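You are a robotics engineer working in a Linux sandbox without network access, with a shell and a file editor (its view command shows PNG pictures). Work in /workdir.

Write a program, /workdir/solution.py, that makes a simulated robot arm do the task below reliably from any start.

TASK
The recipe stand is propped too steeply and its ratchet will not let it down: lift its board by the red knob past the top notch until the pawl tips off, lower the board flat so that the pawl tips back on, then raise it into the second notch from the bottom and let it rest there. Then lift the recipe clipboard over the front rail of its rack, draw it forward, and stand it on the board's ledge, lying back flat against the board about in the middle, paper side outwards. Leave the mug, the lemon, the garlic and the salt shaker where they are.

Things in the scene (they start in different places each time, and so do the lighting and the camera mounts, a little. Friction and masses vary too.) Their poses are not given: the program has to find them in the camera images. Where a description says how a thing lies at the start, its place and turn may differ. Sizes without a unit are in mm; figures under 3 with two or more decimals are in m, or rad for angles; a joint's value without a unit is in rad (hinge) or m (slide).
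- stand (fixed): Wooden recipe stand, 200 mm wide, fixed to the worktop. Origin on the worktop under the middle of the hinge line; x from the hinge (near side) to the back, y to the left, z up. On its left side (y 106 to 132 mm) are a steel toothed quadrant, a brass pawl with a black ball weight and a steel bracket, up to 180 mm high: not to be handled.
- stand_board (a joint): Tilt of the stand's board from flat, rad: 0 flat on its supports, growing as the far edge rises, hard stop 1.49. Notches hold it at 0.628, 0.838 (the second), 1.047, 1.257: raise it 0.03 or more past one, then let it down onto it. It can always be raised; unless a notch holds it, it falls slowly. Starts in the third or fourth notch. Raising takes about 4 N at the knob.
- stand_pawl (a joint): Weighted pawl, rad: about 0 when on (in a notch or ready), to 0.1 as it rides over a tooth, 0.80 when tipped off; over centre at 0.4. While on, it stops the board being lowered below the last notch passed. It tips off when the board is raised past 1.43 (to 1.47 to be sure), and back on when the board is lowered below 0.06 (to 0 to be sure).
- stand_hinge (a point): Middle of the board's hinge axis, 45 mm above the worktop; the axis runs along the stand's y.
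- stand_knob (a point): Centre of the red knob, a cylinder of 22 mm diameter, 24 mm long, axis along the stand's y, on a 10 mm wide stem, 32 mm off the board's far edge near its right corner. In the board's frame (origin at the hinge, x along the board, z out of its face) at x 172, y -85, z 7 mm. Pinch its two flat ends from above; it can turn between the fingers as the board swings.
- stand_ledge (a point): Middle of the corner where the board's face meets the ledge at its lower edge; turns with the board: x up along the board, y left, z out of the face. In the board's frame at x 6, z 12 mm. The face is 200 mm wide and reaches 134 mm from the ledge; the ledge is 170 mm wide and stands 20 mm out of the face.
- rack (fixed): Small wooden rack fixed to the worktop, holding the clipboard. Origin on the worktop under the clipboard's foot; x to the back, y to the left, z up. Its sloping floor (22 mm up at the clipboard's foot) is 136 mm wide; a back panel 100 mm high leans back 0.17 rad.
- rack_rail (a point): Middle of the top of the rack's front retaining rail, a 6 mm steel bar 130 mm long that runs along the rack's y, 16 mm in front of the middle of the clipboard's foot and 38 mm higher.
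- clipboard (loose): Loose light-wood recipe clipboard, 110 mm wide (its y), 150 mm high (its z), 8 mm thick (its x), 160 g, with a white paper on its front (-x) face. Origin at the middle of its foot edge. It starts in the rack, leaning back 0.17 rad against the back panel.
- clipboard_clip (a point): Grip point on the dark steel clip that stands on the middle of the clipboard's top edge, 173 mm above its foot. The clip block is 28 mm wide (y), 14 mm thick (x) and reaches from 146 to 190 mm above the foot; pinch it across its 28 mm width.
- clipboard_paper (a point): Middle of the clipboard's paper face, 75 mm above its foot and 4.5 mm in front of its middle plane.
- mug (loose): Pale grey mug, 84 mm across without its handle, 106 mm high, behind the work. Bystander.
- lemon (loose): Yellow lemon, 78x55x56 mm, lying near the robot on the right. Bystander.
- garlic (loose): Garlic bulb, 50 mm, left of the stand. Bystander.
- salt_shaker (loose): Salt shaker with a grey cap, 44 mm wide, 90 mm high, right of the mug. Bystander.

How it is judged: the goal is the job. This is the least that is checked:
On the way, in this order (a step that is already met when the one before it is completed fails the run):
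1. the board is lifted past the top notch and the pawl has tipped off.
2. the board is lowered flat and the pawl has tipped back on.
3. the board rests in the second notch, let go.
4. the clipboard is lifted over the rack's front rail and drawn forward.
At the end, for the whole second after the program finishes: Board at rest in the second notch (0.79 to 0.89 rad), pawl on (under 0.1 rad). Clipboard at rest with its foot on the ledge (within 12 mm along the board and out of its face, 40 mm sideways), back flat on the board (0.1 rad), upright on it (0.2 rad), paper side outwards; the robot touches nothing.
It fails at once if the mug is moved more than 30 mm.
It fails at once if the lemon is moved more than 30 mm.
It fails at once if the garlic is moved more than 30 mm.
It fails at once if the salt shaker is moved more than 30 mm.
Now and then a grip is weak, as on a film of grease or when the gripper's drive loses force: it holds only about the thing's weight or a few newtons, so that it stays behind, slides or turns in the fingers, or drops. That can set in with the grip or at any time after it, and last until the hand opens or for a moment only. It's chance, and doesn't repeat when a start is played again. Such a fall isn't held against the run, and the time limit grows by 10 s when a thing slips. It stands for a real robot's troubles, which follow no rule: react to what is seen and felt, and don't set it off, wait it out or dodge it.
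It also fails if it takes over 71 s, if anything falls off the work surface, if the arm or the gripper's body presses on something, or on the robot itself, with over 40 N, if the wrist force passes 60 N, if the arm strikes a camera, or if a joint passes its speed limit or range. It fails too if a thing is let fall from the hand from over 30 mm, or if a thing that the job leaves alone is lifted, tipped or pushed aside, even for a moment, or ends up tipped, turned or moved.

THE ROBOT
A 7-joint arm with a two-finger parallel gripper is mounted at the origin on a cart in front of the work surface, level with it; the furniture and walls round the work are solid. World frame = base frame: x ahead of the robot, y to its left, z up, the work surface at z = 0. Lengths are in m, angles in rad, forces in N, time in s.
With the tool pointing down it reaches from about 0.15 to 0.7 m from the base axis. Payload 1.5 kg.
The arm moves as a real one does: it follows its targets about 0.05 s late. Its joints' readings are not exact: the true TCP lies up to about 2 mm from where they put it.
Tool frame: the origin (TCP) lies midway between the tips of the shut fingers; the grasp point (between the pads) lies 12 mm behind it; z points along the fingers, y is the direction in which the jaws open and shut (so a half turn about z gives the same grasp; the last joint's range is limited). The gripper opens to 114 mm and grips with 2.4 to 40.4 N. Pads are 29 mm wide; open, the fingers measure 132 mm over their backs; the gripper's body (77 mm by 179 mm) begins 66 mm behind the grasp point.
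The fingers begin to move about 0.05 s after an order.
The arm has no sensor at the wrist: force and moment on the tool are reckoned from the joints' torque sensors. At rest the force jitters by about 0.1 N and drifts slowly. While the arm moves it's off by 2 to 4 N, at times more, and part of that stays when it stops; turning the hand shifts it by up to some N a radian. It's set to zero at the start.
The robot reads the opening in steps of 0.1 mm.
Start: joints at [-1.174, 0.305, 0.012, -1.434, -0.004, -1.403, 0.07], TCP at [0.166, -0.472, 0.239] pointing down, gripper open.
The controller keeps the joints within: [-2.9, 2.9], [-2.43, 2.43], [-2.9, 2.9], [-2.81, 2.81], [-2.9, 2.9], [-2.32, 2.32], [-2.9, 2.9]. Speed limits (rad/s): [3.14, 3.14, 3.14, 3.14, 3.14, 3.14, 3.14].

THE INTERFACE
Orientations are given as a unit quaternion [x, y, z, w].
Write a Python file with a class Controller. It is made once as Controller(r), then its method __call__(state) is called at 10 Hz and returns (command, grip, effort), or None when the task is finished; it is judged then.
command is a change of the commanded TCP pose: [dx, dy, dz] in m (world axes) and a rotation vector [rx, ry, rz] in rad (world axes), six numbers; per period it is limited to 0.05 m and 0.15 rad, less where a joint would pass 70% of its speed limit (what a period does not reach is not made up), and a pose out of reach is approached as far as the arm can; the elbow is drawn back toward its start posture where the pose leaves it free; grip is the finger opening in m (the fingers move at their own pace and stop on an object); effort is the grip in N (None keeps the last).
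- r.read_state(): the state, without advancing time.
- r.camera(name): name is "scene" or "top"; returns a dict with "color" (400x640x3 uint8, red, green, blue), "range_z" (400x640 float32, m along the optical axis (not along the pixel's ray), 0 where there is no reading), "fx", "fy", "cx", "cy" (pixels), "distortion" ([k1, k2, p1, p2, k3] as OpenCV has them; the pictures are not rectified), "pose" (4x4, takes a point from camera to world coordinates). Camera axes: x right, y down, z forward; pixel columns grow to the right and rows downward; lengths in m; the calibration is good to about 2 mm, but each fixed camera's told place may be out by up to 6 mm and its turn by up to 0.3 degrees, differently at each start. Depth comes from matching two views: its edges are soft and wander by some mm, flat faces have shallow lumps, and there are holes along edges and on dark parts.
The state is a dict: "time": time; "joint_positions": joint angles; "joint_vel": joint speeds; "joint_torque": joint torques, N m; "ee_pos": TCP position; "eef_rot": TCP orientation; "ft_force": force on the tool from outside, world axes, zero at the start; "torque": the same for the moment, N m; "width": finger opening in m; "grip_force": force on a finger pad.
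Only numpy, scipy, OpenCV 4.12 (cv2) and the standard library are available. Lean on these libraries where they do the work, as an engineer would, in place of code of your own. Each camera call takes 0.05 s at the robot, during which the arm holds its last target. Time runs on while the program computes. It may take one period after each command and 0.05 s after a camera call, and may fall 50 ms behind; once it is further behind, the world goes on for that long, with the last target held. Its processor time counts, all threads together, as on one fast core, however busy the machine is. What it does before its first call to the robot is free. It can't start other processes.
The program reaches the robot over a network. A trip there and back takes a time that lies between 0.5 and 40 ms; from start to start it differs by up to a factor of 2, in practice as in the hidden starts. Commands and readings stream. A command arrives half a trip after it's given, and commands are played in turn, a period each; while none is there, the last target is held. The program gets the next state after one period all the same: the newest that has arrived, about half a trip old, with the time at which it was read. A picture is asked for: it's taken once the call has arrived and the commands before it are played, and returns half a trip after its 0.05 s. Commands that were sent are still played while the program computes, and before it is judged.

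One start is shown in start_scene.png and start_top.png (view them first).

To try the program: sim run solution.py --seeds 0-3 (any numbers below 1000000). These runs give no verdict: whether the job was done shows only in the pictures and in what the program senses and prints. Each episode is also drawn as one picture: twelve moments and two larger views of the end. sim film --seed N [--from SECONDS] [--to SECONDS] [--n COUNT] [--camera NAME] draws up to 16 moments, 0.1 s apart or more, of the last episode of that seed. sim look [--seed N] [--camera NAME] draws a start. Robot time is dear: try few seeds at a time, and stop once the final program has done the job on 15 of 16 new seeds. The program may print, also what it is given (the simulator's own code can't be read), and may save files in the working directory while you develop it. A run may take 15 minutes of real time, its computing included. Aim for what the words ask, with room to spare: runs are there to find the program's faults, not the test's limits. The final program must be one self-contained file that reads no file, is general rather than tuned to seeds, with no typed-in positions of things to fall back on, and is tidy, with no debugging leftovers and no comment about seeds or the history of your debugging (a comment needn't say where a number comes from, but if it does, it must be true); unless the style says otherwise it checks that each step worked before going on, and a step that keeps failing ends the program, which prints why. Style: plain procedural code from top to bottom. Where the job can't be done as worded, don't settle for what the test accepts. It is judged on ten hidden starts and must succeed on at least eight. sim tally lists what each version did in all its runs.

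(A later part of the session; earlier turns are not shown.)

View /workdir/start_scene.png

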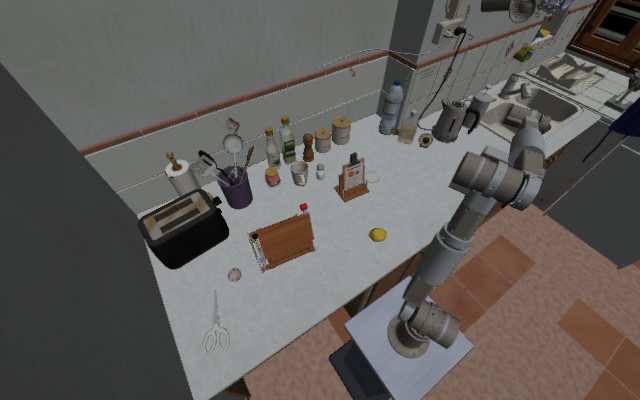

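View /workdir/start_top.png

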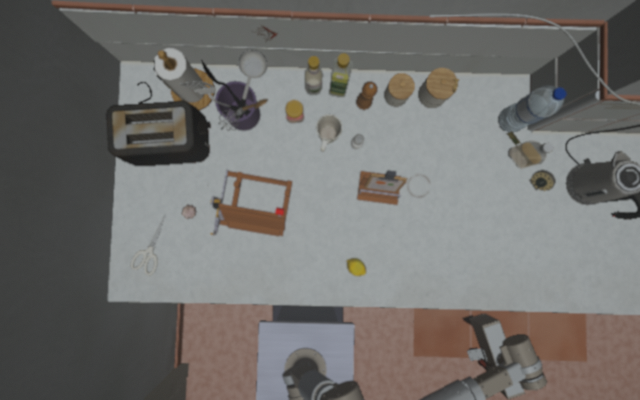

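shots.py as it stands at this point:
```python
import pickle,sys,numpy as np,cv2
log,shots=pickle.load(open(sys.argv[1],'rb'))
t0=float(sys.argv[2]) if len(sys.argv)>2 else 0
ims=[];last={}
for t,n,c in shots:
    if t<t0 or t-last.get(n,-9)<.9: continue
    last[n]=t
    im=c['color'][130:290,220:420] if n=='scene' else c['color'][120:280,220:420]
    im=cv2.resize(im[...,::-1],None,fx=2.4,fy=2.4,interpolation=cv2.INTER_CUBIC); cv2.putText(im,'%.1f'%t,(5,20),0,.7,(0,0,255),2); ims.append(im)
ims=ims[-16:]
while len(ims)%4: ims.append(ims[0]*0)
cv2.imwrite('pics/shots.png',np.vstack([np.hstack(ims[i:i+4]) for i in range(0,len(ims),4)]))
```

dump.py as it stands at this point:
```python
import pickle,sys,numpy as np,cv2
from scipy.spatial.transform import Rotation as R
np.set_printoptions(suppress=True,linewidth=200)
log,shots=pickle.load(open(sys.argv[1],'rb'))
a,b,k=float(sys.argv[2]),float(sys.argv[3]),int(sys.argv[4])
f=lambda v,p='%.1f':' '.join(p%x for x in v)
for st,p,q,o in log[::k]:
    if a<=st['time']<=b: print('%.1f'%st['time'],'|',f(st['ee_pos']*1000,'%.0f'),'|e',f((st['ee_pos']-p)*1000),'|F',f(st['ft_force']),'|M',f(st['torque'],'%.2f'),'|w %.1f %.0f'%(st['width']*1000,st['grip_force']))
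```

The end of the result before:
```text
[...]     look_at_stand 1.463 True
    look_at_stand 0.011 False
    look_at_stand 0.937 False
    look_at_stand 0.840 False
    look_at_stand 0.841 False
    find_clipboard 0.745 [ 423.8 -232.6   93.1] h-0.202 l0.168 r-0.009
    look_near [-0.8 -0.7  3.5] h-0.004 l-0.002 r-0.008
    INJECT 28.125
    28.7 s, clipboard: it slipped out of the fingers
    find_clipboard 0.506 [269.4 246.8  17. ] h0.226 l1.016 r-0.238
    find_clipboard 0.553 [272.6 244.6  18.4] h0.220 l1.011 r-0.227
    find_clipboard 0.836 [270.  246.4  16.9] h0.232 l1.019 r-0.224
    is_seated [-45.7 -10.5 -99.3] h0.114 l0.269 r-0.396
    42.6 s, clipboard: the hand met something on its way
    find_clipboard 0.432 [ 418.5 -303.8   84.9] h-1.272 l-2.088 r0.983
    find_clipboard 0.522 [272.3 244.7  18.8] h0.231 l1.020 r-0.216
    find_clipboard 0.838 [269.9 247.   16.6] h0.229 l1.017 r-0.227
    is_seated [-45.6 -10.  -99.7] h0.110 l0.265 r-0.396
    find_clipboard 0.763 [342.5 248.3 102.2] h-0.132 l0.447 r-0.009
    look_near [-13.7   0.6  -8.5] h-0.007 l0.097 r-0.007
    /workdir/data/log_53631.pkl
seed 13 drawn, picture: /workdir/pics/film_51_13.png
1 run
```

```bash
cd /workdir; python3 shots.py data/log_87787.pkl 24; cp pics/shots.png pics/shots_a.png; python3 shots.py data/log_53631.pkl 24; python3 dump.py data/log_87787.pkl 37.5 41 1; echo;  python3 dump.py data/log_53631.pkl 28 44 3;  python3 dump.py data/log_53631.pkl 41.5 43 1; echo; python3 dump.py data/log_53631.pkl 55 71 3
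```

View /workdir/pics/shots_a.png

View /workdir/pics/shots.png

```text
37.6 | 377 -629 51 |e -2.1 5.1 0.4 |F -1.4 0.9 0.2 |M -0.23 0.05 -0.13 |w 60.0 0
37.7 | 379 -631 55 |e -4.8 8.1 3.9 |F -2.6 -0.1 1.4 |M -0.10 -0.08 -0.10 |w 60.0 0
37.8 | 382 -635 58 |e -7.8 11.5 4.2 |F -2.1 1.0 0.2 |M -0.19 -0.08 -0.16 |w 60.0 0
37.9 | 387 -640 59 |e -10.6 14.7 3.6 |F -2.9 1.3 2.6 |M -0.33 0.05 -0.22 |w 60.0 0
38.0 | 393 -647 61 |e -13.3 16.5 3.1 |F -2.7 0.8 1.1 |M -0.16 0.01 -0.15 |w 60.0 0
38.1 | 401 -657 64 |e -13.9 16.1 3.4 |F -2.9 0.2 1.6 |M -0.19 -0.02 -0.15 |w 60.0 0
38.2 | 409 -667 67 |e -13.4 15.1 4.7 |F -3.4 -0.1 0.1 |M -0.25 0.08 -0.15 |w 60.0 0
38.3 | 423 -668 66 |e -7.7 21.7 0.8 |F -2.0 -1.1 1.4 |M -0.30 0.18 -0.13 |w 60.0 0
38.4 | 424 -667 60 |e -12.4 30.4 -6.6 |F -0.7 -0.2 2.5 |M -0.09 0.11 -0.03 |w 60.0 0
38.5 | 420 -670 58 |e -21.9 32.7 -10.4 |F -0.8 -0.1 2.0 |M -0.11 0.13 -0.03 |w 60.0 0
38.6 | 420 -672 56 |e -24.1 33.2 -12.7 |F -2.3 -0.4 2.0 |M -0.28 0.21 -0.10 |w 60.0 0
38.7 | 425 -673 56 |e -21.1 33.6 -13.0 |F -2.4 0.4 0.9 |M -0.19 -0.06 -0.18 |w 60.0 0
38.8 | 425 -675 56 |e -20.8 32.2 -12.9 |F -4.1 -0.4 -1.3 |M -0.25 -0.06 -0.22 |w 60.0 0
38.9 | 425 -675 57 |e -21.0 31.9 -12.5 |F -2.1 0.1 0.3 |M -0.15 -0.00 -0.14 |w 60.0 0
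39.0 | 426 -674 56 |e -20.7 33.3 -11.6 |F -1.7 -1.0 1.3 |M -0.10 0.17 -0.02 |w 60.0 0
39.1 | 430 -671 54 |e -18.2 35.4 -9.4 |F -1.2 -1.3 3.6 |M -0.08 0.16 0.03 |w 60.0 0
39.2 | 432 -670 47 |e -17.8 35.2 -10.2 |F -2.6 0.0 2.2 |M -0.31 0.19 -0.15 |w 60.0 0
39.3 | 432 -668 41 |e -19.9 35.9 -8.8 |F -0.9 0.5 2.5 |M -0.26 0.21 -0.05 |w 60.0 0
39.4 | 432 -667 34 |e -22.1 35.3 -7.4 |F -1.7 0.1 1.7 |M -0.21 0.05 -0.14 |w 60.0 0
39.5 | 432 -667 29 |e -24.3 34.1 -4.4 |F -4.2 1.3 15.0 |M 0.12 0.20 -0.10 |w 60.0 7
39.6 | 432 -667 28 |e 0.0 0.0 0.0 |F -6.4 3.8 26.6 |M 0.74 0.55 0.12 |w 60.0 11
39.7 | 432 -667 28 |e 0.8 0.3 -2.2 |F -10.2 -1.9 29.6 |M 0.16 1.01 0.07 |w 60.0 14
39.8 | 431 -666 29 |e -1.5 2.3 -2.3 |F 5.0 -8.4 16.3 |M -1.49 -1.86 -0.48 |w 60.0 8
39.9 | 430 -665 29 |e -2.8 4.2 -3.8 |F 2.9 -9.9 17.7 |M -1.62 -1.12 -0.38 |w 60.0 9
40.0 | 429 -665 29 |e -3.2 5.3 -5.2 |F 2.4 -8.8 16.8 |M -1.47 -0.98 -0.33 |w 60.0 8
40.1 | 430 -665 29 |e -3.1 5.3 -5.1 |F 1.2 -7.7 16.3 |M -1.46 -0.89 -0.37 |w 60.0 7
40.2 | 430 -665 29 |e -3.1 5.3 -5.1 |F 0.8 -7.2 15.2 |M -1.35 -0.84 -0.34 |w 60.0 7
40.3 | 430 -665 29 |e -3.1 5.3 -5.1 |F 0.6 -6.9 15.1 |M -1.32 -0.93 -0.37 |w 60.0 7
40.4 | 430 -665 29 |e -3.1 5.3 -5.1 |F 0.7 -6.9 15.1 |M -1.27 -0.89 -0.34 |w 60.0 7
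40.5 | 430 -665 29 |e -3.1 5.3 -5.1 |F 0.8 -6.8 14.8 |M -1.25 -0.91 -0.34 |w 60.0 7
40.6 | 430 -665 29 |e -2.8 5.4 -5.9 |F 0.7 -6.8 14.7 |M -1.21 -0.90 -0.34 |w 60.0 7
40.7 | 430 -665 29 |e -1.8 5.8 -9.3 |F 0.5 -6.9 14.3 |M -1.24 -0.92 -0.36 |w 60.0 7
40.8 | 430 -665 29 |e 0.5 6.7 -16.7 |F 1.0 -7.6 12.6 |M -1.56 -1.02 -0.53 |w 60.0 6
40.9 | 427 -662 30 |e 1.5 11.3 -26.9 |F 3.0 -4.9 4.1 |M -0.84 -0.35 -0.23 |w 60.0 3
41.0 | 423 -656 32 |e 1.2 18.3 -36.8 |F -1.4 -0.6 0.4 |M -0.15 0.10 -0.04 |w 60.0 0

28.1 | 351 203 248 |e -4.2 -22.8 -0.7 |F 1.2 -2.4 -1.2 |M -0.07 0.32 0.35 |w 27.7 40
28.4 | 356 234 249 |e -2.0 -10.0 0.1 |F 1.0 -1.3 -0.7 |M -0.04 0.15 0.21 |w 30.0 0
28.7 | 358 245 249 |e -0.4 -0.6 0.2 |F 2.3 -2.5 0.2 |M -0.10 0.17 0.31 |w 20.4 0
29.0 | 358 246 249 |e -0.0 0.1 0.1 |F 2.3 -2.3 -0.3 |M -0.11 0.10 0.26 |w 0.4 0
29.3 | 358 245 249 |e 0.1 0.0 0.0 |F 1.8 -2.1 -0.9 |M -0.11 0.04 0.24 |w 10.0 0
29.6 | 358 245 249 |e 0.5 -0.0 -0.9 |F 2.1 -2.0 -1.5 |M -0.11 -0.05 0.22 |w 43.6 0
29.9 | 356 244 255 |e 10.0 -2.7 -20.8 |F 0.2 -0.7 -1.0 |M -0.00 0.27 0.12 |w 59.9 0
30.2 | 340 248 291 |e 5.8 -0.1 -11.5 |F 2.2 -1.0 0.4 |M -0.01 0.10 0.13 |w 60.0 0
30.5 | 333 249 304 |e -0.4 0.2 0.1 |F 1.0 -0.1 -1.6 |M 0.01 0.02 0.02 |w 60.0 0
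32.7 | 333 248 304 |e 1.6 6.8 0.5 |F 1.1 -0.2 0.8 |M 0.06 0.33 0.01 |w 60.0 0
33.0 | 330 231 303 |e 6.5 24.0 2.0 |F 1.8 0.4 0.2 |M 0.08 0.16 0.00 |w 60.0 0
33.3 | 319 183 300 |e 9.1 37.4 2.9 |F 1.8 0.8 -1.0 |M 0.09 0.03 -0.11 |w 60.0 0
33.6 | 303 111 296 |e 11.8 48.1 3.6 |F 0.8 0.2 -1.0 |M 0.03 0.08 -0.02 |w 60.0 0
33.9 | 283 21 291 |e 13.3 55.7 4.2 |F 0.6 1.2 0.3 |M 0.18 0.25 -0.11 |w 60.0 0
34.2 | 257 -81 282 |e 11.3 58.8 2.1 |F 0.9 0.0 -0.7 |M 0.05 0.10 -0.11 |w 60.0 0
34.5 | 232 -185 276 |e 9.6 57.5 2.1 |F 0.4 0.8 -0.8 |M 0.01 0.05 -0.16 |w 60.0 0
34.8 | 208 -282 270 |e 7.0 54.2 1.9 |F 1.0 1.2 0.7 |M 0.16 0.08 -0.17 |w 60.0 0
35.1 | 189 -368 265 |e 6.0 44.8 1.8 |F 0.8 0.6 -0.5 |M 0.03 0.13 -0.30 |w 60.0 0
35.4 | 174 -436 262 |e 2.3 27.6 3.4 |F 2.0 2.2 1.7 |M 0.27 0.13 -0.45 |w 60.0 0
35.7 | 167 -468 252 |e -3.1 3.5 11.2 |F 0.8 1.8 0.4 |M 0.03 0.07 -0.29 |w 60.0 0
36.0 | 172 -468 238 |e 2.2 3.3 -0.6 |F 1.6 -0.0 -0.4 |M -0.03 -0.02 -0.22 |w 60.0 0
36.3 | 171 -469 238 |e 0.5 2.6 -0.0 |F 3.0 1.4 -0.4 |M -0.06 -0.03 -0.49 |w 60.0 0
37.3 | 170 -469 238 |e 0.3 2.5 -2.3 |F 1.0 0.9 -0.5 |M -0.07 -0.02 -0.19 |w 60.0 0
37.6 | 171 -466 245 |e -0.2 1.1 -13.0 |F 1.7 0.7 -0.7 |M -0.03 -0.01 -0.28 |w 60.0 0
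37.9 | 174 -453 262 |e -9.0 -28.3 1.8 |F 2.7 -1.1 -0.8 |M -0.19 -0.04 -0.42 |w 60.0 0
38.2 | 189 -397 262 |e -12.7 -37.8 2.2 |F 1.1 0.3 0.0 |M 0.04 0.07 -0.21 |w 60.0 0
38.5 | 210 -323 263 |e -15.0 -47.6 2.6 |F 2.1 -0.2 1.0 |M 0.14 0.08 -0.31 |w 60.0 0
38.8 | 234 -235 263 |e -18.2 -55.6 2.7 |F 1.0 0.1 0.0 |M 0.09 0.07 -0.17 |w 60.0 0
39.1 | 263 -135 263 |e -18.4 -59.5 2.8 |F 0.8 1.2 -0.4 |M 0.12 0.10 -0.22 |w 60.0 0
39.4 | 294 -28 263 |e -17.6 -59.2 2.9 |F -0.2 -0.5 -0.6 |M 0.08 0.14 0.03 |w 60.0 0
39.7 | 321 77 261 |e -18.8 -56.4 1.2 |F -0.1 -0.6 -1.0 |M 0.07 0.09 0.09 |w 60.0 0
40.0 | 349 175 262 |e -16.5 -50.9 1.7 |F 1.4 -0.4 -0.7 |M 0.09 0.11 0.10 |w 60.0 0
40.3 | 374 262 262 |e -11.9 -36.3 8.1 |F 0.2 -0.9 -0.1 |M 0.04 0.24 0.16 |w 60.0 0
40.6 | 388 312 238 |e 0.1 6.3 37.8 |F 3.2 0.1 0.3 |M 0.12 0.04 0.31 |w 60.0 0
40.9 | 391 306 186 |e 2.6 0.2 23.9 |F 1.9 -2.1 0.3 |M -0.05 0.29 0.33 |w 60.0 0
41.2 | 389 308 155 |e 1.1 2.7 6.0 |F 1.2 -0.2 -0.1 |M 0.07 0.28 0.08 |w 60.0 0
41.5 | 388 307 147 |e -0.1 1.6 -0.9 |F 2.7 -1.5 0.7 |M -0.05 0.24 0.30 |w 60.0 0
41.8 | 388 308 148 |e 0.2 2.1 -0.5 |F 1.5 -1.6 -0.2 |M 0.02 0.17 0.27 |w 60.0 0
42.1 | 389 308 148 |e -1.9 3.3 4.9 |F 3.1 1.3 0.7 |M 0.16 0.15 -0.03 |w 60.0 0
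42.4 | 394 311 138 |e -6.3 8.6 15.2 |F -7.3 -1.5 17.8 |M -0.09 0.57 0.10 |w 60.0 9
42.7 | 395 311 139 |e 1.4 0.9 -0.4 |F -3.0 -2.6 7.0 |M -0.26 0.47 -0.16 |w 60.0 4
43.0 | 394 311 139 |e 1.0 0.4 -0.2 |F 1.7 -1.6 1.6 |M -0.08 0.18 0.22 |w 60.0 1
43.3 | 394 311 139 |e 1.0 0.6 -0.2 |F 2.0 -2.2 0.8 |M -0.19 0.05 0.07 |w 60.0 1
43.6 | 391 319 139 |e -0.5 8.2 -4.4 |F 2.7 0.5 0.9 |M 0.07 0.26 0.19 |w 60.0 0
43.9 | 387 312 151 |e 9.8 -2.0 -21.1 |F 2.8 -2.2 -2.2 |M 0.05 -0.08 0.35 |w 60.0 0
41.5 | 388 307 147 |e -0.1 1.6 -0.9 |F 2.7 -1.5 0.7 |M -0.05 0.24 0.30 |w 60.0 0
41.6 | 388 307 147 |e -0.4 1.1 -1.4 |F 2.3 -1.5 1.5 |M -0.05 0.37 0.28 |w 60.0 0
41.7 | 388 307 147 |e -0.1 1.7 -0.9 |F 1.6 -1.4 0.9 |M -0.04 0.32 0.25 |w 60.0 0
41.8 | 388 308 148 |e 0.2 2.1 -0.5 |F 1.5 -1.6 -0.2 |M 0.02 0.17 0.27 |w 60.0 0
41.9 | 389 308 148 |e 0.1 2.4 0.0 |F 1.5 0.1 0.2 |M 0.10 0.24 0.05 |w 60.0 0
42.0 | 389 308 148 |e -0.5 2.7 1.7 |F 2.1 0.5 0.5 |M 0.10 0.22 0.03 |w 60.0 0
42.1 | 389 308 148 |e -1.9 3.3 4.9 |F 3.1 1.3 0.7 |M 0.16 0.15 -0.03 |w 60.0 0
42.2 | 390 308 145 |e -4.0 4.3 8.4 |F 2.0 -0.3 0.7 |M 0.04 0.22 0.14 |w 60.0 0
42.3 | 391 310 141 |e -5.8 6.5 11.9 |F 0.9 0.2 0.4 |M 0.09 0.27 0.04 |w 60.0 0
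42.4 | 394 311 138 |e -6.3 8.6 15.2 |F -7.3 -1.5 17.8 |M -0.09 0.57 0.10 |w 60.0 9
42.5 | 395 311 137 |e 0.0 0.0 0.0 |F -21.0 -8.5 28.2 |M -0.71 1.81 0.13 |w 60.0 17
42.6 | 395 311 137 |e 1.3 0.8 -1.4 |F -15.0 -9.9 25.2 |M -1.22 1.37 -0.23 |w 59.9 14
42.7 | 395 311 139 |e 1.4 0.9 -0.4 |F -3.0 -2.6 7.0 |M -0.26 0.47 -0.16 |w 60.0 4
42.8 | 394 311 139 |e 1.1 0.6 -0.4 |F 0.2 -2.3 4.2 |M -0.15 0.20 0.16 |w 60.0 2
42.9 | 394 311 139 |e 1.0 0.5 -0.3 |F 1.2 -1.0 2.7 |M -0.03 0.17 0.10 |w 60.0 1

55.2 | 310 41 263 |e -20.1 -59.4 3.5 |F -0.3 -0.1 -0.8 |M 0.10 0.17 -0.03 |w 60.0 0
55.5 | 339 141 262 |e -18.3 -55.7 1.6 |F 0.7 -0.5 1.0 |M 0.11 0.35 0.14 |w 60.0 0
55.8 | 366 232 262 |e -15.3 -47.9 2.1 |F 1.4 -1.8 0.9 |M -0.02 0.32 0.33 |w 60.0 0
56.1 | 385 303 253 |e -3.2 -3.4 34.6 |F 1.6 0.9 0.0 |M 0.16 0.30 0.26 |w 60.0 0
56.4 | 391 304 201 |e 2.6 -1.7 28.9 |F 1.9 -0.7 -0.0 |M 0.03 0.21 0.05 |w 60.0 0
56.7 | 391 305 165 |e 2.6 -0.8 14.5 |F 0.8 -2.3 -0.8 |M -0.01 0.19 0.31 |w 60.0 0
57.0 | 389 306 150 |e 0.9 -0.3 1.7 |F 1.9 0.6 2.2 |M 0.04 0.50 0.00 |w 60.0 0
57.3 | 387 305 147 |e -0.6 -1.0 -0.8 |F 1.8 -0.6 1.6 |M -0.00 0.38 0.17 |w 60.0 0
57.6 | 388 306 148 |e -1.0 0.2 1.7 |F 2.1 -0.7 0.1 |M 0.05 0.18 0.18 |w 60.0 0
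57.9 | 391 307 141 |e -6.3 3.9 11.9 |F 1.0 -1.3 0.5 |M 0.00 0.23 0.22 |w 60.0 0
58.2 | 403 303 119 |e -5.2 2.5 13.6 |F 1.5 -0.9 1.3 |M -0.00 0.39 0.19 |w 60.0 0
58.5 | 411 299 101 |e -2.2 -0.1 5.8 |F -0.7 -3.4 10.2 |M -0.83 -0.24 -0.15 |w 60.0 4
58.8 | 411 300 99 |e -2.2 1.2 3.0 |F -5.9 -1.6 15.3 |M -0.93 0.01 -0.34 |w 59.3 7
59.1 | 414 288 101 |e 1.7 -11.2 5.0 |F -9.7 -7.5 23.5 |M -2.12 -0.24 -0.98 |w 31.4 12
59.4 | 414 287 102 |e 3.8 -10.3 0.5 |F -6.2 -5.9 17.6 |M -1.66 -0.28 -0.91 |w 30.6 9
59.7 | 409 292 100 |e 5.0 -4.2 -9.4 |F 2.9 -1.8 0.4 |M -0.05 0.17 0.15 |w 29.6 5
60.0 | 395 295 118 |e 14.6 7.7 -18.2 |F 1.4 -0.3 -0.8 |M 0.14 0.33 0.13 |w 28.6 5
60.3 | 365 280 149 |e 22.2 8.0 -14.5 |F 0.6 -1.1 -2.1 |M 0.05 0.17 0.16 |w 27.9 5
60.6 | 326 263 170 |e 15.4 5.3 -5.4 |F 2.1 -0.6 -1.2 |M -0.04 0.19 0.21 |w 27.9 5
60.9 | 304 254 177 |e 1.7 -0.5 -0.6 |F 1.6 -1.5 -0.7 |M -0.19 0.38 0.21 |w 27.9 5
61.2 | 302 254 177 |e -0.4 -0.5 -0.2 |F 1.8 -1.2 -1.7 |M -0.14 0.20 0.21 |w 27.7 40
61.5 | 302 253 177 |e -0.8 -1.3 -8.8 |F 1.3 -0.5 -2.0 |M -0.08 0.23 0.11 |w 27.7 40
61.8 | 303 253 198 |e 0.4 -1.4 -25.9 |F 1.8 -1.0 -2.4 |M -0.11 0.17 0.19 |w 27.7 40
62.1 | 303 253 247 |e 0.3 -1.1 -38.1 |F 2.0 -0.3 -1.6 |M -0.11 0.25 0.09 |w 27.7 40
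62.4 | 303 253 315 |e -2.5 -0.6 -39.2 |F 0.7 -1.4 -2.5 |M -0.15 0.19 0.19 |w 27.7 40
62.7 | 318 254 369 |e -37.6 7.7 2.5 |F -2.1 -1.3 1.4 |M -0.20 0.75 0.08 |w 27.7 40
63.0 | 378 242 367 |e -23.6 2.3 3.3 |F 1.0 0.3 -1.1 |M -0.01 0.20 0.01 |w 27.7 40
63.3 | 412 240 364 |e -7.0 2.3 1.7 |F 3.0 1.0 -2.1 |M 0.08 -0.11 -0.12 |w 27.7 40
63.6 | 420 237 363 |e 0.1 -0.8 3.8 |F 1.4 -1.5 -2.5 |M -0.09 -0.05 0.15 |w 27.7 40
63.9 | 420 239 351 |e 0.8 1.0 19.8 |F 1.2 -0.5 -0.6 |M 0.00 0.10 0.04 |w 27.7 40
64.2 | 420 238 312 |e 0.4 0.5 23.7 |F 0.8 -0.2 -0.9 |M 0.02 0.21 -0.01 |w 27.7 40
64.5 | 420 238 275 |e 0.1 0.1 13.5 |F 1.3 0.2 -1.3 |M 0.04 0.20 -0.08 |w 27.7 40
64.8 | 420 237 258 |e 0.2 -0.2 0.6 |F 1.3 -0.1 -1.4 |M 0.04 0.17 -0.00 |w 27.7 40
65.1 | 419 238 258 |e -0.1 0.5 0.0 |F 1.6 -0.5 0.7 |M 0.06 0.42 0.03 |w 27.7 40
65.7 | 420 238 257 |e -0.5 0.3 1.2 |F 0.6 -1.5 1.2 |M 0.02 0.49 0.20 |w 27.7 40
66.0 | 423 236 251 |e -3.1 0.2 6.3 |F 2.0 -0.3 -2.1 |M 0.01 -0.02 -0.00 |w 27.7 40
66.3 | 428 236 237 |e -3.2 1.5 4.4 |F 0.5 0.8 -0.7 |M 0.12 0.32 -0.12 |w 27.7 40
66.6 | 432 235 231 |e -0.6 0.4 -0.0 |F 0.1 -0.0 -1.2 |M 0.04 0.31 -0.01 |w 27.7 40
66.9 | 431 235 230 |e -9.9 1.7 2.8 |F 0.6 1.3 -1.9 |M 0.11 0.28 -0.18 |w 27.7 40
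67.2 | 448 231 224 |e -13.0 0.3 7.8 |F -0.3 -0.6 -0.9 |M -0.03 0.24 0.06 |w 27.7 40
67.5 | 470 228 211 |e -9.6 -0.3 8.3 |F 1.9 -2.2 -0.8 |M -0.02 0.05 0.27 |w 27.7 40
67.8 | 488 225 199 |e 0.6 -2.6 3.0 |F 1.1 -0.0 -0.4 |M 0.00 -0.07 0.03 |w 27.7 40
68.1 | 488 227 196 |e 0.5 -0.2 0.9 |F 1.9 -3.1 -0.9 |M 0.01 -0.06 0.41 |w 27.7 40
68.4 | 489 228 196 |e 1.8 1.2 4.5 |F 2.2 -1.3 -0.9 |M 0.01 -0.14 0.16 |w 27.7 40
68.7 | 488 228 190 |e 0.5 0.3 0.8 |F 2.4 -0.9 -1.7 |M -0.02 -0.15 0.07 |w 27.7 40
69.0 | 488 227 189 |e 0.4 0.1 -0.2 |F 2.6 -0.8 0.8 |M 0.02 0.05 0.09 |w 27.7 40
69.3 | 488 227 189 |e 0.4 0.1 -0.6 |F 2.9 -0.9 1.6 |M 0.05 0.09 0.10 |w 28.7 0
69.6 | 487 227 188 |e -0.2 -0.0 -1.4 |F 2.5 -0.4 2.0 |M 0.05 0.28 0.01 |w 57.9 0
69.9 | 487 227 190 |e 0.2 -0.3 -11.8 |F 1.8 0.0 0.5 |M 0.01 0.09 -0.06 |w 60.0 0
70.2 | 485 227 216 |e 0.3 -0.4 -21.2 |F 2.2 -0.6 -0.4 |M 0.00 -0.08 0.04 |w 60.0 0
70.5 | 482 229 247 |e -1.9 1.9 -2.6 |F 2.0 -1.1 1.2 |M -0.01 0.13 0.11 |w 60.0 0
```

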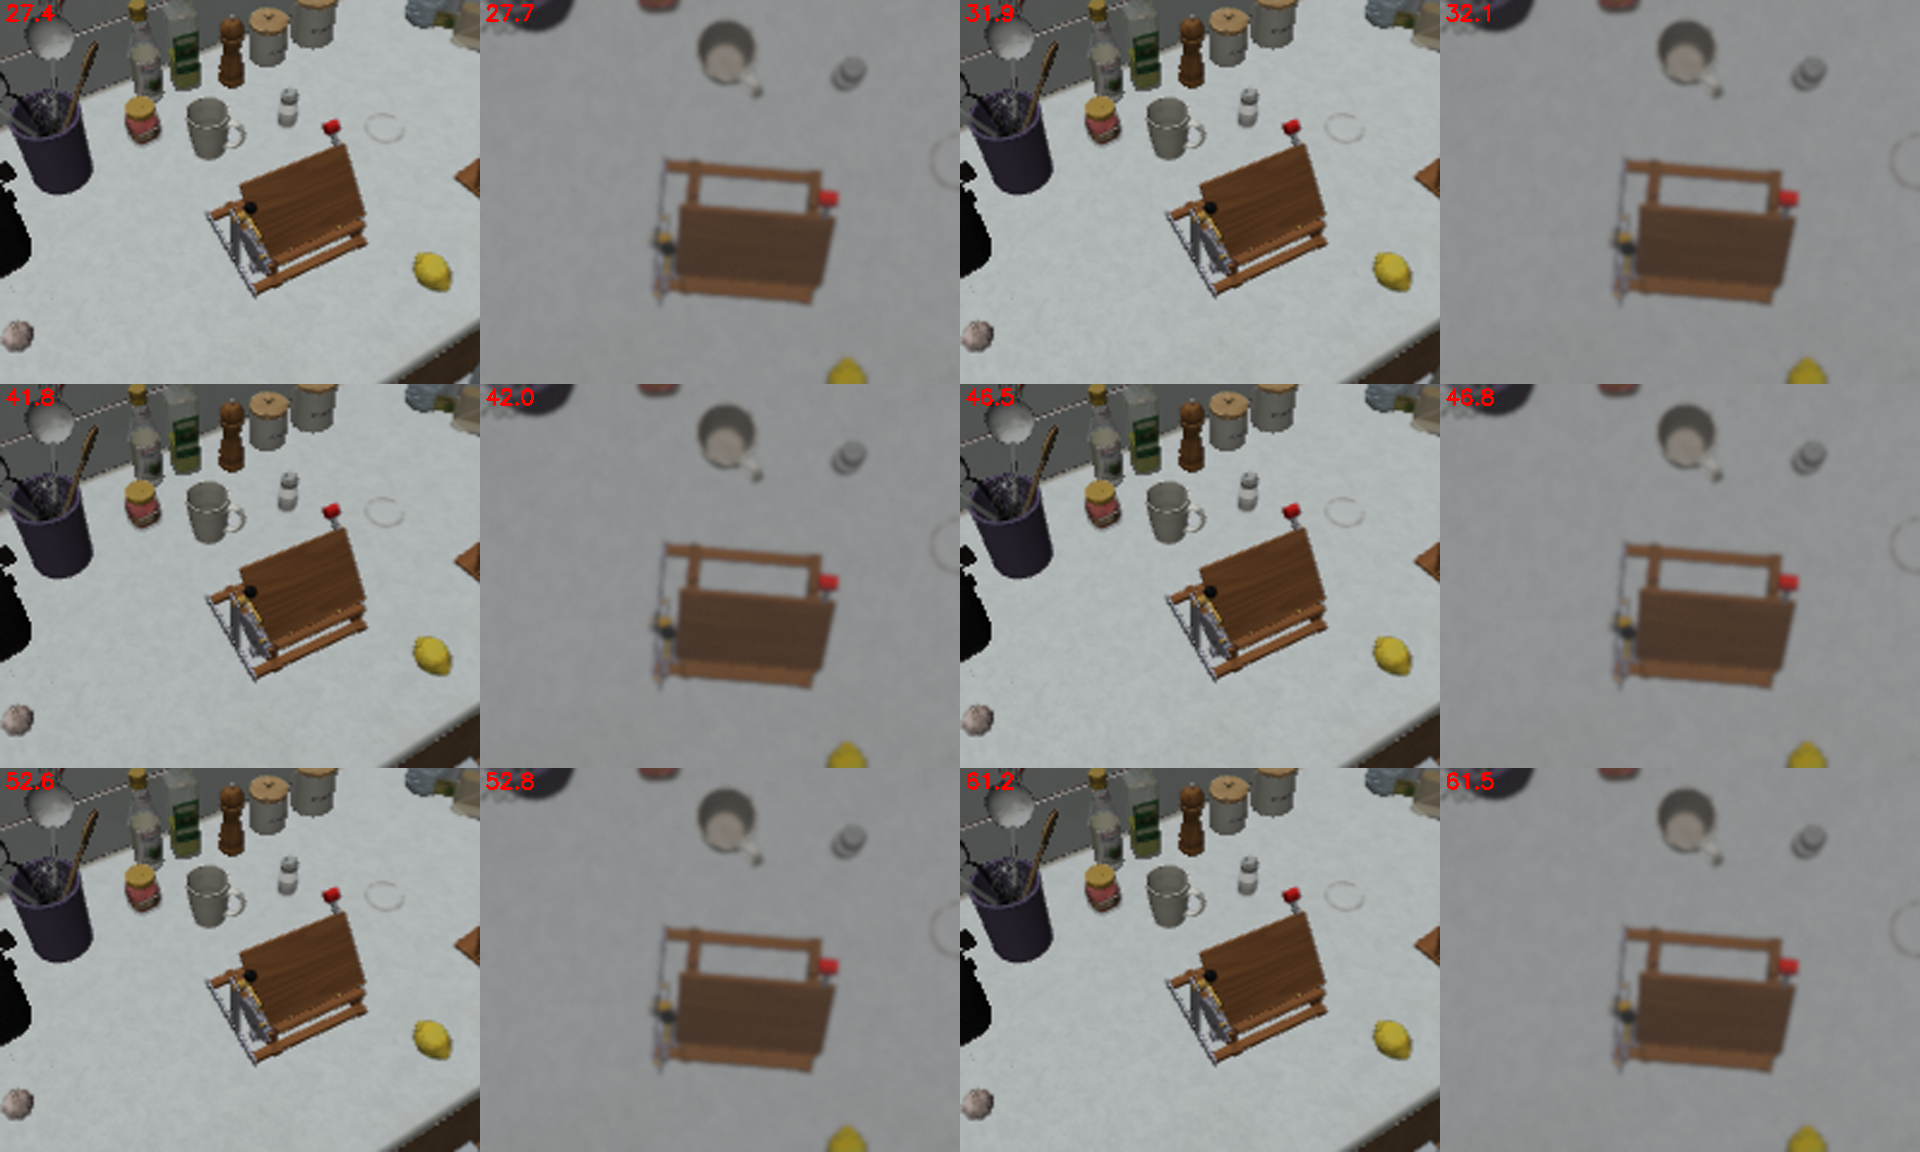

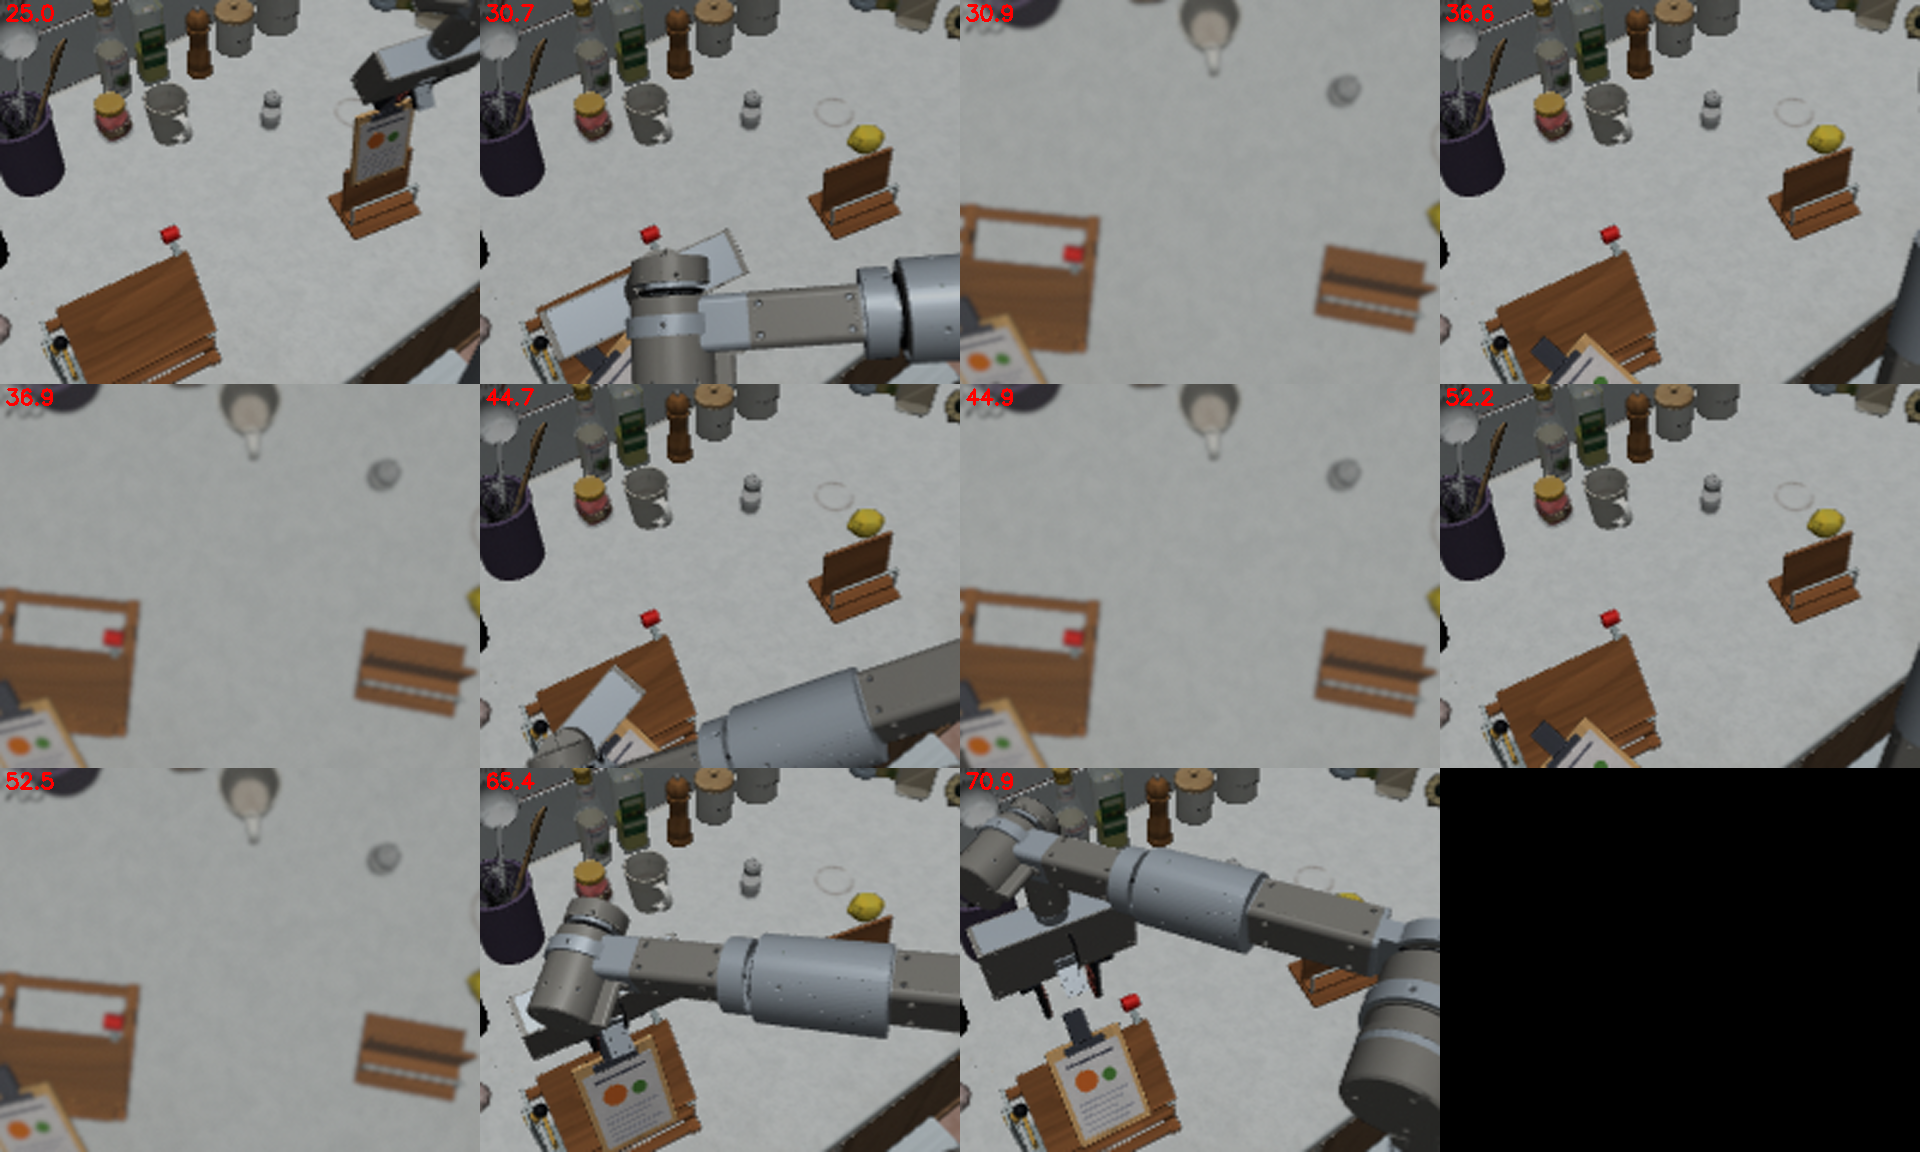

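```bash
cd /workdir; python3 - <<'E'
import pickle,numpy as np
from scipy.spatial.transform import Rotation as R
for n in ('60233','45057','87787','03143'):
  log,_=pickle.load(open('data/log_%s.pkl'%n,'rb'));Q=np.array([l[0]['joint_positions'] for l in log])
  W=np.array([l[0]['ee_pos']-R.from_quat(l[0]['eef_rot']).apply([0,0,.3]) for l in log]); d=np.linalg.norm(W-[0,0,.2],axis=1); i=Q[:,3].argmax()
  print(n,log[i][0]['time'],Q[i].round(2),d[i].round(3),d.max().round(3),[ (q,d[abs(Q[:,3]-q)<.04].mean().round(3)) for q in(-.8,-.6) if (abs(Q[:,3]-q)<.04).any()])
E
python3 dump.py data/log_63360.pkl 6.4 9.8 1; echo; python3 dump.py data/log_87787.pkl 6 8.2 1; sed -n '/moving the clipboard/,/the job$/p' solution.py
```

```text
60233 35.3833 [ 0.09  0.96  0.25 -0.31 -0.17 -2.01  0.02] 0.795 0.795 [(-0.8, np.float64(0.746)), (-0.6, np.float64(0.77))]
45057 45.6417 [ 0.17  1.09  0.78 -0.18 -0.67 -2.2   0.13] 0.803 0.804 [(-0.8, np.float64(0.747)), (-0.6, np.float64(0.78))]
87787 38.2833 [-1.15  1.25  0.81 -0.15 -0.49 -1.79  0.06] 0.81 0.815 [(-0.8, np.float64(0.761)), (-0.6, np.float64(0.789))]
03143 31.6 [ 0.06  0.83  0.21 -0.51 -0.15 -1.97  0.1 ] 0.779 0.779 [(-0.8, np.float64(0.747)), (-0.6, np.float64(0.769))]
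6.5 | 537 -69 185 |e -0.2 0.6 -0.2 |F -2.0 -1.4 1.8 |M -0.27 0.26 -0.14 |w 51.3 0
6.6 | 536 -69 185 |e -0.5 0.6 -0.5 |F -2.6 -2.7 1.3 |M -0.27 0.27 -0.20 |w 40.4 0
6.7 | 536 -67 185 |e -0.6 2.8 -0.8 |F -2.8 2.5 1.2 |M 0.61 0.23 -0.15 |w 29.2 2
6.8 | 536 -65 185 |e -0.4 5.1 -1.0 |F -2.0 2.8 2.1 |M 0.64 0.24 -0.04 |w 24.0 10
6.9 | 536 -65 185 |e -0.5 4.8 -1.0 |F -2.6 3.5 1.2 |M 0.82 0.29 -0.07 |w 23.9 22
7.0 | 536 -65 185 |e -0.4 4.4 -1.0 |F -3.1 4.2 1.1 |M 0.97 0.38 -0.10 |w 23.9 22
7.1 | 536 -65 185 |e 0.9 4.3 -1.7 |F -3.2 3.5 1.0 |M 0.96 0.37 -0.10 |w 23.9 22
7.2 | 536 -65 185 |e 4.9 4.2 -3.6 |F -2.9 3.2 1.0 |M 0.96 0.30 -0.09 |w 23.9 22
7.3 | 536 -65 185 |e 11.1 4.2 -6.3 |F -2.7 3.0 -0.5 |M 0.91 0.26 -0.13 |w 23.9 22
7.4 | 534 -65 186 |e 17.4 4.0 -8.3 |F -1.0 3.3 -3.9 |M 0.80 -0.05 -0.07 |w 23.9 22
7.5 | 528 -65 189 |e 21.5 3.9 -8.7 |F -2.2 3.2 -2.9 |M 0.73 0.00 -0.22 |w 23.9 22
7.6 | 520 -65 192 |e 23.7 3.7 -7.8 |F 0.8 2.3 -4.2 |M 0.81 -0.28 0.09 |w 23.9 22
7.7 | 510 -65 196 |e 24.2 3.6 -6.3 |F -1.1 2.8 -2.5 |M 0.76 -0.17 -0.12 |w 23.9 22
7.8 | 500 -65 199 |e 23.0 3.3 -4.5 |F -0.3 4.7 -0.4 |M 0.71 -0.23 -0.05 |w 23.9 22
7.9 | 490 -65 201 |e 20.1 3.0 -2.8 |F -0.5 3.7 -1.7 |M 0.83 -0.25 -0.06 |w 23.9 22
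8.0 | 482 -65 203 |e 16.4 2.8 -1.4 |F 1.1 3.8 -1.9 |M 0.77 -0.46 0.02 |w 23.9 22
8.1 | 476 -65 204 |e 11.2 2.5 -0.6 |F -0.6 3.7 0.4 |M 0.74 -0.21 0.05 |w 23.9 22
8.2 | 471 -66 204 |e 7.1 2.5 -0.2 |F -1.0 4.0 -0.0 |M 0.84 -0.21 -0.01 |w 23.9 22
8.3 | 470 -66 204 |e 6.0 2.5 -0.1 |F -3.0 2.9 0.4 |M 0.73 -0.10 -0.25 |w 23.9 22
8.4 | 470 -66 204 |e 6.7 2.4 -0.1 |F -2.1 2.5 0.1 |M 0.70 -0.15 -0.20 |w 23.9 22
8.7 | 470 -66 204 |e 8.9 2.4 -0.3 |F -1.6 2.2 -0.3 |M 0.72 -0.25 -0.15 |w 23.9 22
8.8 | 469 -66 204 |e 11.2 2.3 -0.5 |F -1.0 2.9 0.0 |M 0.75 -0.27 -0.13 |w 23.9 22
8.8 | 467 -66 204 |e 11.8 2.3 -0.5 |F -1.0 2.3 -0.1 |M 0.73 -0.27 -0.10 |w 23.9 22
8.9 | 464 -66 205 |e 10.8 2.3 -0.4 |F -1.1 2.2 -0.3 |M 0.71 -0.25 -0.09 |w 23.9 22
9.1 | 461 -66 205 |e 8.5 2.2 -0.2 |F -0.3 2.5 -0.4 |M 0.76 -0.28 0.00 |w 23.9 22
9.2 | 460 -66 205 |e 7.6 2.2 -0.2 |F 3.1 2.9 -3.2 |M 0.75 -0.66 -0.05 |w 23.9 22
9.2 | 460 -66 205 |e 7.6 2.2 -0.2 |F 3.5 3.2 -3.3 |M 0.77 -0.73 -0.10 |w 23.9 22
9.3 | 460 -66 205 |e 7.0 2.0 0.0 |F 4.1 3.0 -3.6 |M 0.71 -0.78 -0.08 |w 23.9 22
9.6 | 460 -66 205 |e 5.2 1.8 0.4 |F 4.7 2.6 -4.0 |M 0.65 -0.82 -0.06 |w 23.9 22
9.7 | 460 -66 205 |e 2.2 1.6 0.8 |F 5.0 2.2 -4.4 |M 0.64 -0.81 -0.05 |w 23.9 22

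6.0 | 522 -163 186 |e 0.1 -0.0 0.2 |F -1.8 2.0 1.1 |M -0.32 -0.11 -0.18 |w 59.6 0
6.1 | 521 -163 186 |e -0.1 0.1 -0.1 |F -2.0 2.0 1.0 |M -0.31 -0.12 -0.18 |w 51.3 0
6.2 | 521 -163 185 |e -0.4 0.1 -0.3 |F -1.1 1.4 2.3 |M -0.33 0.02 -0.10 |w 40.4 0
6.3 | 521 -163 185 |e -0.6 0.9 -0.6 |F -1.7 2.4 2.3 |M 0.09 -0.12 -0.09 |w 29.2 0
6.4 | 521 -160 185 |e -0.1 3.4 -0.9 |F -1.2 2.0 2.6 |M 0.75 -0.07 0.05 |w 24.0 10
6.5 | 521 -160 185 |e -0.2 3.3 -0.8 |F -1.4 2.0 2.4 |M 0.79 -0.07 0.04 |w 23.9 22
6.6 | 521 -160 185 |e -0.2 3.3 -0.8 |F -1.4 2.5 1.9 |M 0.99 0.01 0.09 |w 23.9 22
6.7 | 521 -160 185 |e 1.2 3.2 -1.5 |F -1.9 3.5 1.5 |M 1.11 -0.02 0.10 |w 23.9 22
6.8 | 521 -160 185 |e 5.1 3.0 -3.5 |F -1.9 4.2 1.8 |M 1.11 -0.05 0.06 |w 23.9 22
6.9 | 521 -160 185 |e 11.4 2.5 -6.3 |F -1.1 4.5 0.7 |M 1.04 -0.06 0.08 |w 23.9 22
7.0 | 519 -160 186 |e 17.6 1.9 -8.4 |F 1.0 5.6 -2.1 |M 0.73 -0.48 0.02 |w 23.9 22
7.1 | 513 -160 189 |e 21.0 1.6 -8.7 |F 1.9 5.3 -0.7 |M 0.73 -0.36 0.10 |w 23.9 22
7.2 | 504 -159 193 |e 23.0 1.3 -7.9 |F 2.1 5.8 -0.4 |M 0.62 -0.33 0.10 |w 23.9 22
7.3 | 495 -158 196 |e 23.2 1.1 -6.5 |F 2.5 5.1 -0.1 |M 0.77 -0.27 0.17 |w 23.9 22
7.4 | 484 -158 199 |e 21.8 1.2 -4.8 |F 1.5 4.7 -0.2 |M 0.85 -0.39 0.13 |w 23.9 22
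7.5 | 474 -157 201 |e 18.9 1.1 -3.2 |F 1.3 6.0 -0.7 |M 0.76 -0.45 0.09 |w 23.9 22
7.6 | 467 -157 203 |e 15.8 1.1 -2.0 |F 1.9 6.0 -2.6 |M 0.80 -0.51 0.10 |w 23.9 22
7.7 | 460 -156 203 |e 10.7 1.3 -1.2 |F 2.2 5.2 0.6 |M 0.86 -0.37 0.17 |w 23.9 22
7.8 | 455 -156 204 |e 5.7 1.6 -0.7 |F 1.5 6.5 0.9 |M 0.66 -0.30 0.13 |w 23.9 22
7.9 | 454 -156 204 |e 4.5 1.7 -0.6 |F 0.2 5.4 0.5 |M 0.83 -0.51 0.08 |w 23.9 22
8.0 | 454 -156 204 |e 3.8 1.6 -0.6 |F 0.8 5.5 0.4 |M 0.74 -0.51 0.06 |w 23.9 22
# ---------------------------------------------------------------- moving the clipboard

def on_ledge(stand, along, out, tilt):
    """The clipboard's frame at a lean, its foot this far up and out from its seat."""
    foot = to_world(board_frame(stand, GOAL_NOTCH), LEDGE + [along, 0.0, 0.004 + out])
    return frame(foot, stand.rot * yaw_pitch(0.0, tilt))


def over_ledge(stand):
    """Where the clipboard is clear of the stand even if it has slid or turned in the fingers."""
    return on_ledge(stand, 0.025, 0.04, SETTING_LEAN)


def is_seated(stand, clipboard):
    error = relative(on_ledge(stand, 0.0, 0.0, SEATED_LEAN), clipboard)
    return (np.abs(error.pos) < [0.008, 0.025, 0.008]).all() and error.rot.magnitude() < 0.08


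def is_in_rack(rack, clipboard):
    return (np.abs(to_local(rack, clipboard.pos) - RACK_FLOOR * Z) < [0.02, 0.06, 0.012]).all()


def plan_grasp(clipboard, views):
    """A pose for pinching the clip of a clipboard that lies anyhow, with room for the hand."""
    if abs(clipboard.rot.apply(Y)[2]) > 0.75:
        raise GiveUp("the clipboard lies on its side, where its clip cannot be pinched")
    points = np.vstack([view.points[above_worktop(view) & (view.points[..., 2] > 0.02)] for view in views])
    options = []
    for tilt in (0.0, 0.2, -0.2, 0.4, -0.4, 0.6):
        grasp = frame_through(GRASP, to_world(clipboard, CLIP), hand_rot(clipboard.rot, lean(clipboard.rot) + tilt))
        lowest = grasp.pos[2] - np.abs(grasp.rot.as_matrix()[2, :2]) @ [0.0145, OPENING / 2]
        grasp = shifted(grasp, max(0.003 - lowest, 0.0) * Z)
        body = (np.abs(to_local(grasp, points) + 0.17 * Z) < [0.045, 0.096, 0.1]).all(1)
        options.append((max(body.sum(), 3), grasp))
    blocked, grasp = min(options, key=lambda option: option[0])
    if blocked > 25:
        raise GiveUp("there is no room for the hand at the clipboard's clip")
    return grasp


def stand_up(arm, clipboard, views):
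    """Pinch a fallen clipboard lightly and raise it on its foot. Returns its new frame."""
    grasp = plan_grasp(clipboard, views)
    yield from travel(arm, backed_off(grasp))
    yield from pinch(arm, grasp, CLIP_WIDTH, PIVOT_EFFORT)
    upright = frame(clipboard.pos, yaw_pitch(heading(clipboard.rot), RACK_LEAN))
    pivot = to_local(grasp, to_world(clipboard, CLIP))
    shares = np.linspace(0.1, 1.0, 10)
    clip_rots = Slerp([0, 1], Rotation.concatenate([clipboard.rot, upright.rot]))(shares)
    hand_rots = Slerp([0, 1], Rotation.concatenate([grasp.rot, hand_rot(upright.rot, RACK_LEAN + CLIP_TILT)]))(shares)
    clips = clipboard.pos + clip_rots.apply(CLIP)
    yield from move(arm, [frame_through(pivot, clip, rot) for clip, rot in zip(clips, hand_rots)], 0.13, soft=True)
    arm.effort = CLIP_EFFORT
    yield from wait(arm, 3)
    return upright


def carry(arm, hold, frames, speed, soft=False):
    """Move the clipboard through frames; hold is the hand's pose in the clipboard's frame."""
    yield from move(arm, [compose(f, hold) for f in frames], speed, soft)


def take_from_rack(r, arm, cameras, stand, rack, clipboard, hold):
    """Lift the held clipboard over the rail, draw it forward and bring it before the stand."""
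    lifted = shifted(clipboard, clipboard.rot.apply([-0.003, 0.0, RAIL_TOP + 0.03 - RACK_FLOOR]))
    yield from carry(arm, hold, [lifted], 0.09)
    yield from wait(arm, 2)
    seen = look_near(r, cameras[0], lifted)
    if seen and seen.pos[2] < lifted.pos[2] - 0.008:
        lowered = shifted(lifted, -clipboard.rot.apply(Z) * max(seen.pos[2] - RACK_FLOOR - 0.002, 0.0))
        yield from carry(arm, hold, [lowered], 0.07, soft=True)
        raise Retry("it slid in the fingers, so it was put back")
    drawn = shifted(lifted, rack.rot.apply(-0.08 * X))
    x, y, z = to_local(stand, drawn.pos)
    rot = stand.rot * yaw_pitch(0.0, RACK_LEAN)
    corners = [frame(to_world(stand, [min(x, -0.055), side, z]), rot) for side in (max(y, -0.2), 0.0)]
    yield from carry(arm, hold, [drawn, *corners], 0.18)


def seat(r, arm, cameras, stand, hold):
    """Lower the held clipboard's foot onto the ledge and lean it back against the board."""
    hover = over_ledge(stand)
    yield from carry(arm, hold, [hover], 0.12)
    yield from arrive(arm)
    seen = look_near(r, cameras[0], hover)
    if seen:
        hold = relative(seen, arm.target)
    yield from carry(arm, hold, [on_ledge(stand, 0.006, 0.006, SETTING_LEAN)], 0.05, soft=True)
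    yield from carry(arm, hold, [on_ledge(stand, 0.006, 0.006, tilt)
                                 for tilt in np.linspace(SETTING_LEAN, SEATED_LEAN, 6)[1:]], 0.07, soft=True)
    yield from carry(arm, hold, [on_ledge(stand, 0.001, 0.002, SEATED_LEAN)], 0.02, soft=True)


def fetch_and_seat(r, arm, cameras, stand, rack, clipboard, views):
    """One try at bringing the clipboard from where it is seen onto the ledge."""
    racked = is_in_rack(rack, clipboard)
    if racked and as_racked(clipboard):
        clipboard = as_racked(clipboard)
        grasp = frame_through(GRASP, to_world(clipboard, CLIP), hand_rot(clipboard.rot, RACK_LEAN + CLIP_TILT))
        yield from travel(arm, backed_off(grasp))
        yield from pinch(arm, grasp, CLIP_WIDTH, CLIP_EFFORT)
    else:
        clipboard = yield from stand_up(arm, clipboard, views)
    hold = relative(clipboard, arm.target)
    if racked:
        yield from take_from_rack(r, arm, cameras, stand, rack, clipboard, hold)
    else:
        ends = clipboard, over_ledge(stand)
        yield from carry(arm, hold, [at_height(f, 0.21) for f in ends], 0.18)
    yield from seat(r, arm, cameras, stand, hold)


def find_again(r, arm, cameras, stand):
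    """(frame, views) of the released clipboard; the arm leaves the view if it has to."""
    board = board_frame(stand, GOAL_NOTCH)
    yield from wait(arm, 2)
    views = [take_view(r, camera, 3) for camera in cameras]
    clipboard = search_worktop(views, board, GOOD_MATCH)
    if clipboard is None:
        yield from travel(arm, arm.home)
        views = [take_view(r, camera, 3) for camera in cameras]
        clipboard = search_worktop(views, board)
    if clipboard is None:
        raise GiveUp("the clipboard was lost from sight")
    return clipboard, views


def place_clipboard(r, arm, cameras, stand, clipboard, views):
    rack = frame([*clipboard.pos[:2], 0.0], yaw_pitch(heading(clipboard.rot)))
    for _ in range(ATTEMPTS):
        try:
            yield from fetch_and_seat(r, arm, cameras, stand, rack, clipboard, views)
        except Retry as trouble:
            print(f"{arm.state['time']:.1f} s, clipboard: {trouble}")
        yield from let_go(arm)
        clipboard, views = yield from find_again(r, arm, cameras, stand)
        if is_seated(stand, clipboard):
            return
    raise GiveUp("the clipboard could not be stood on the ledge")


# ---------------------------------------------------------------- the job
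```

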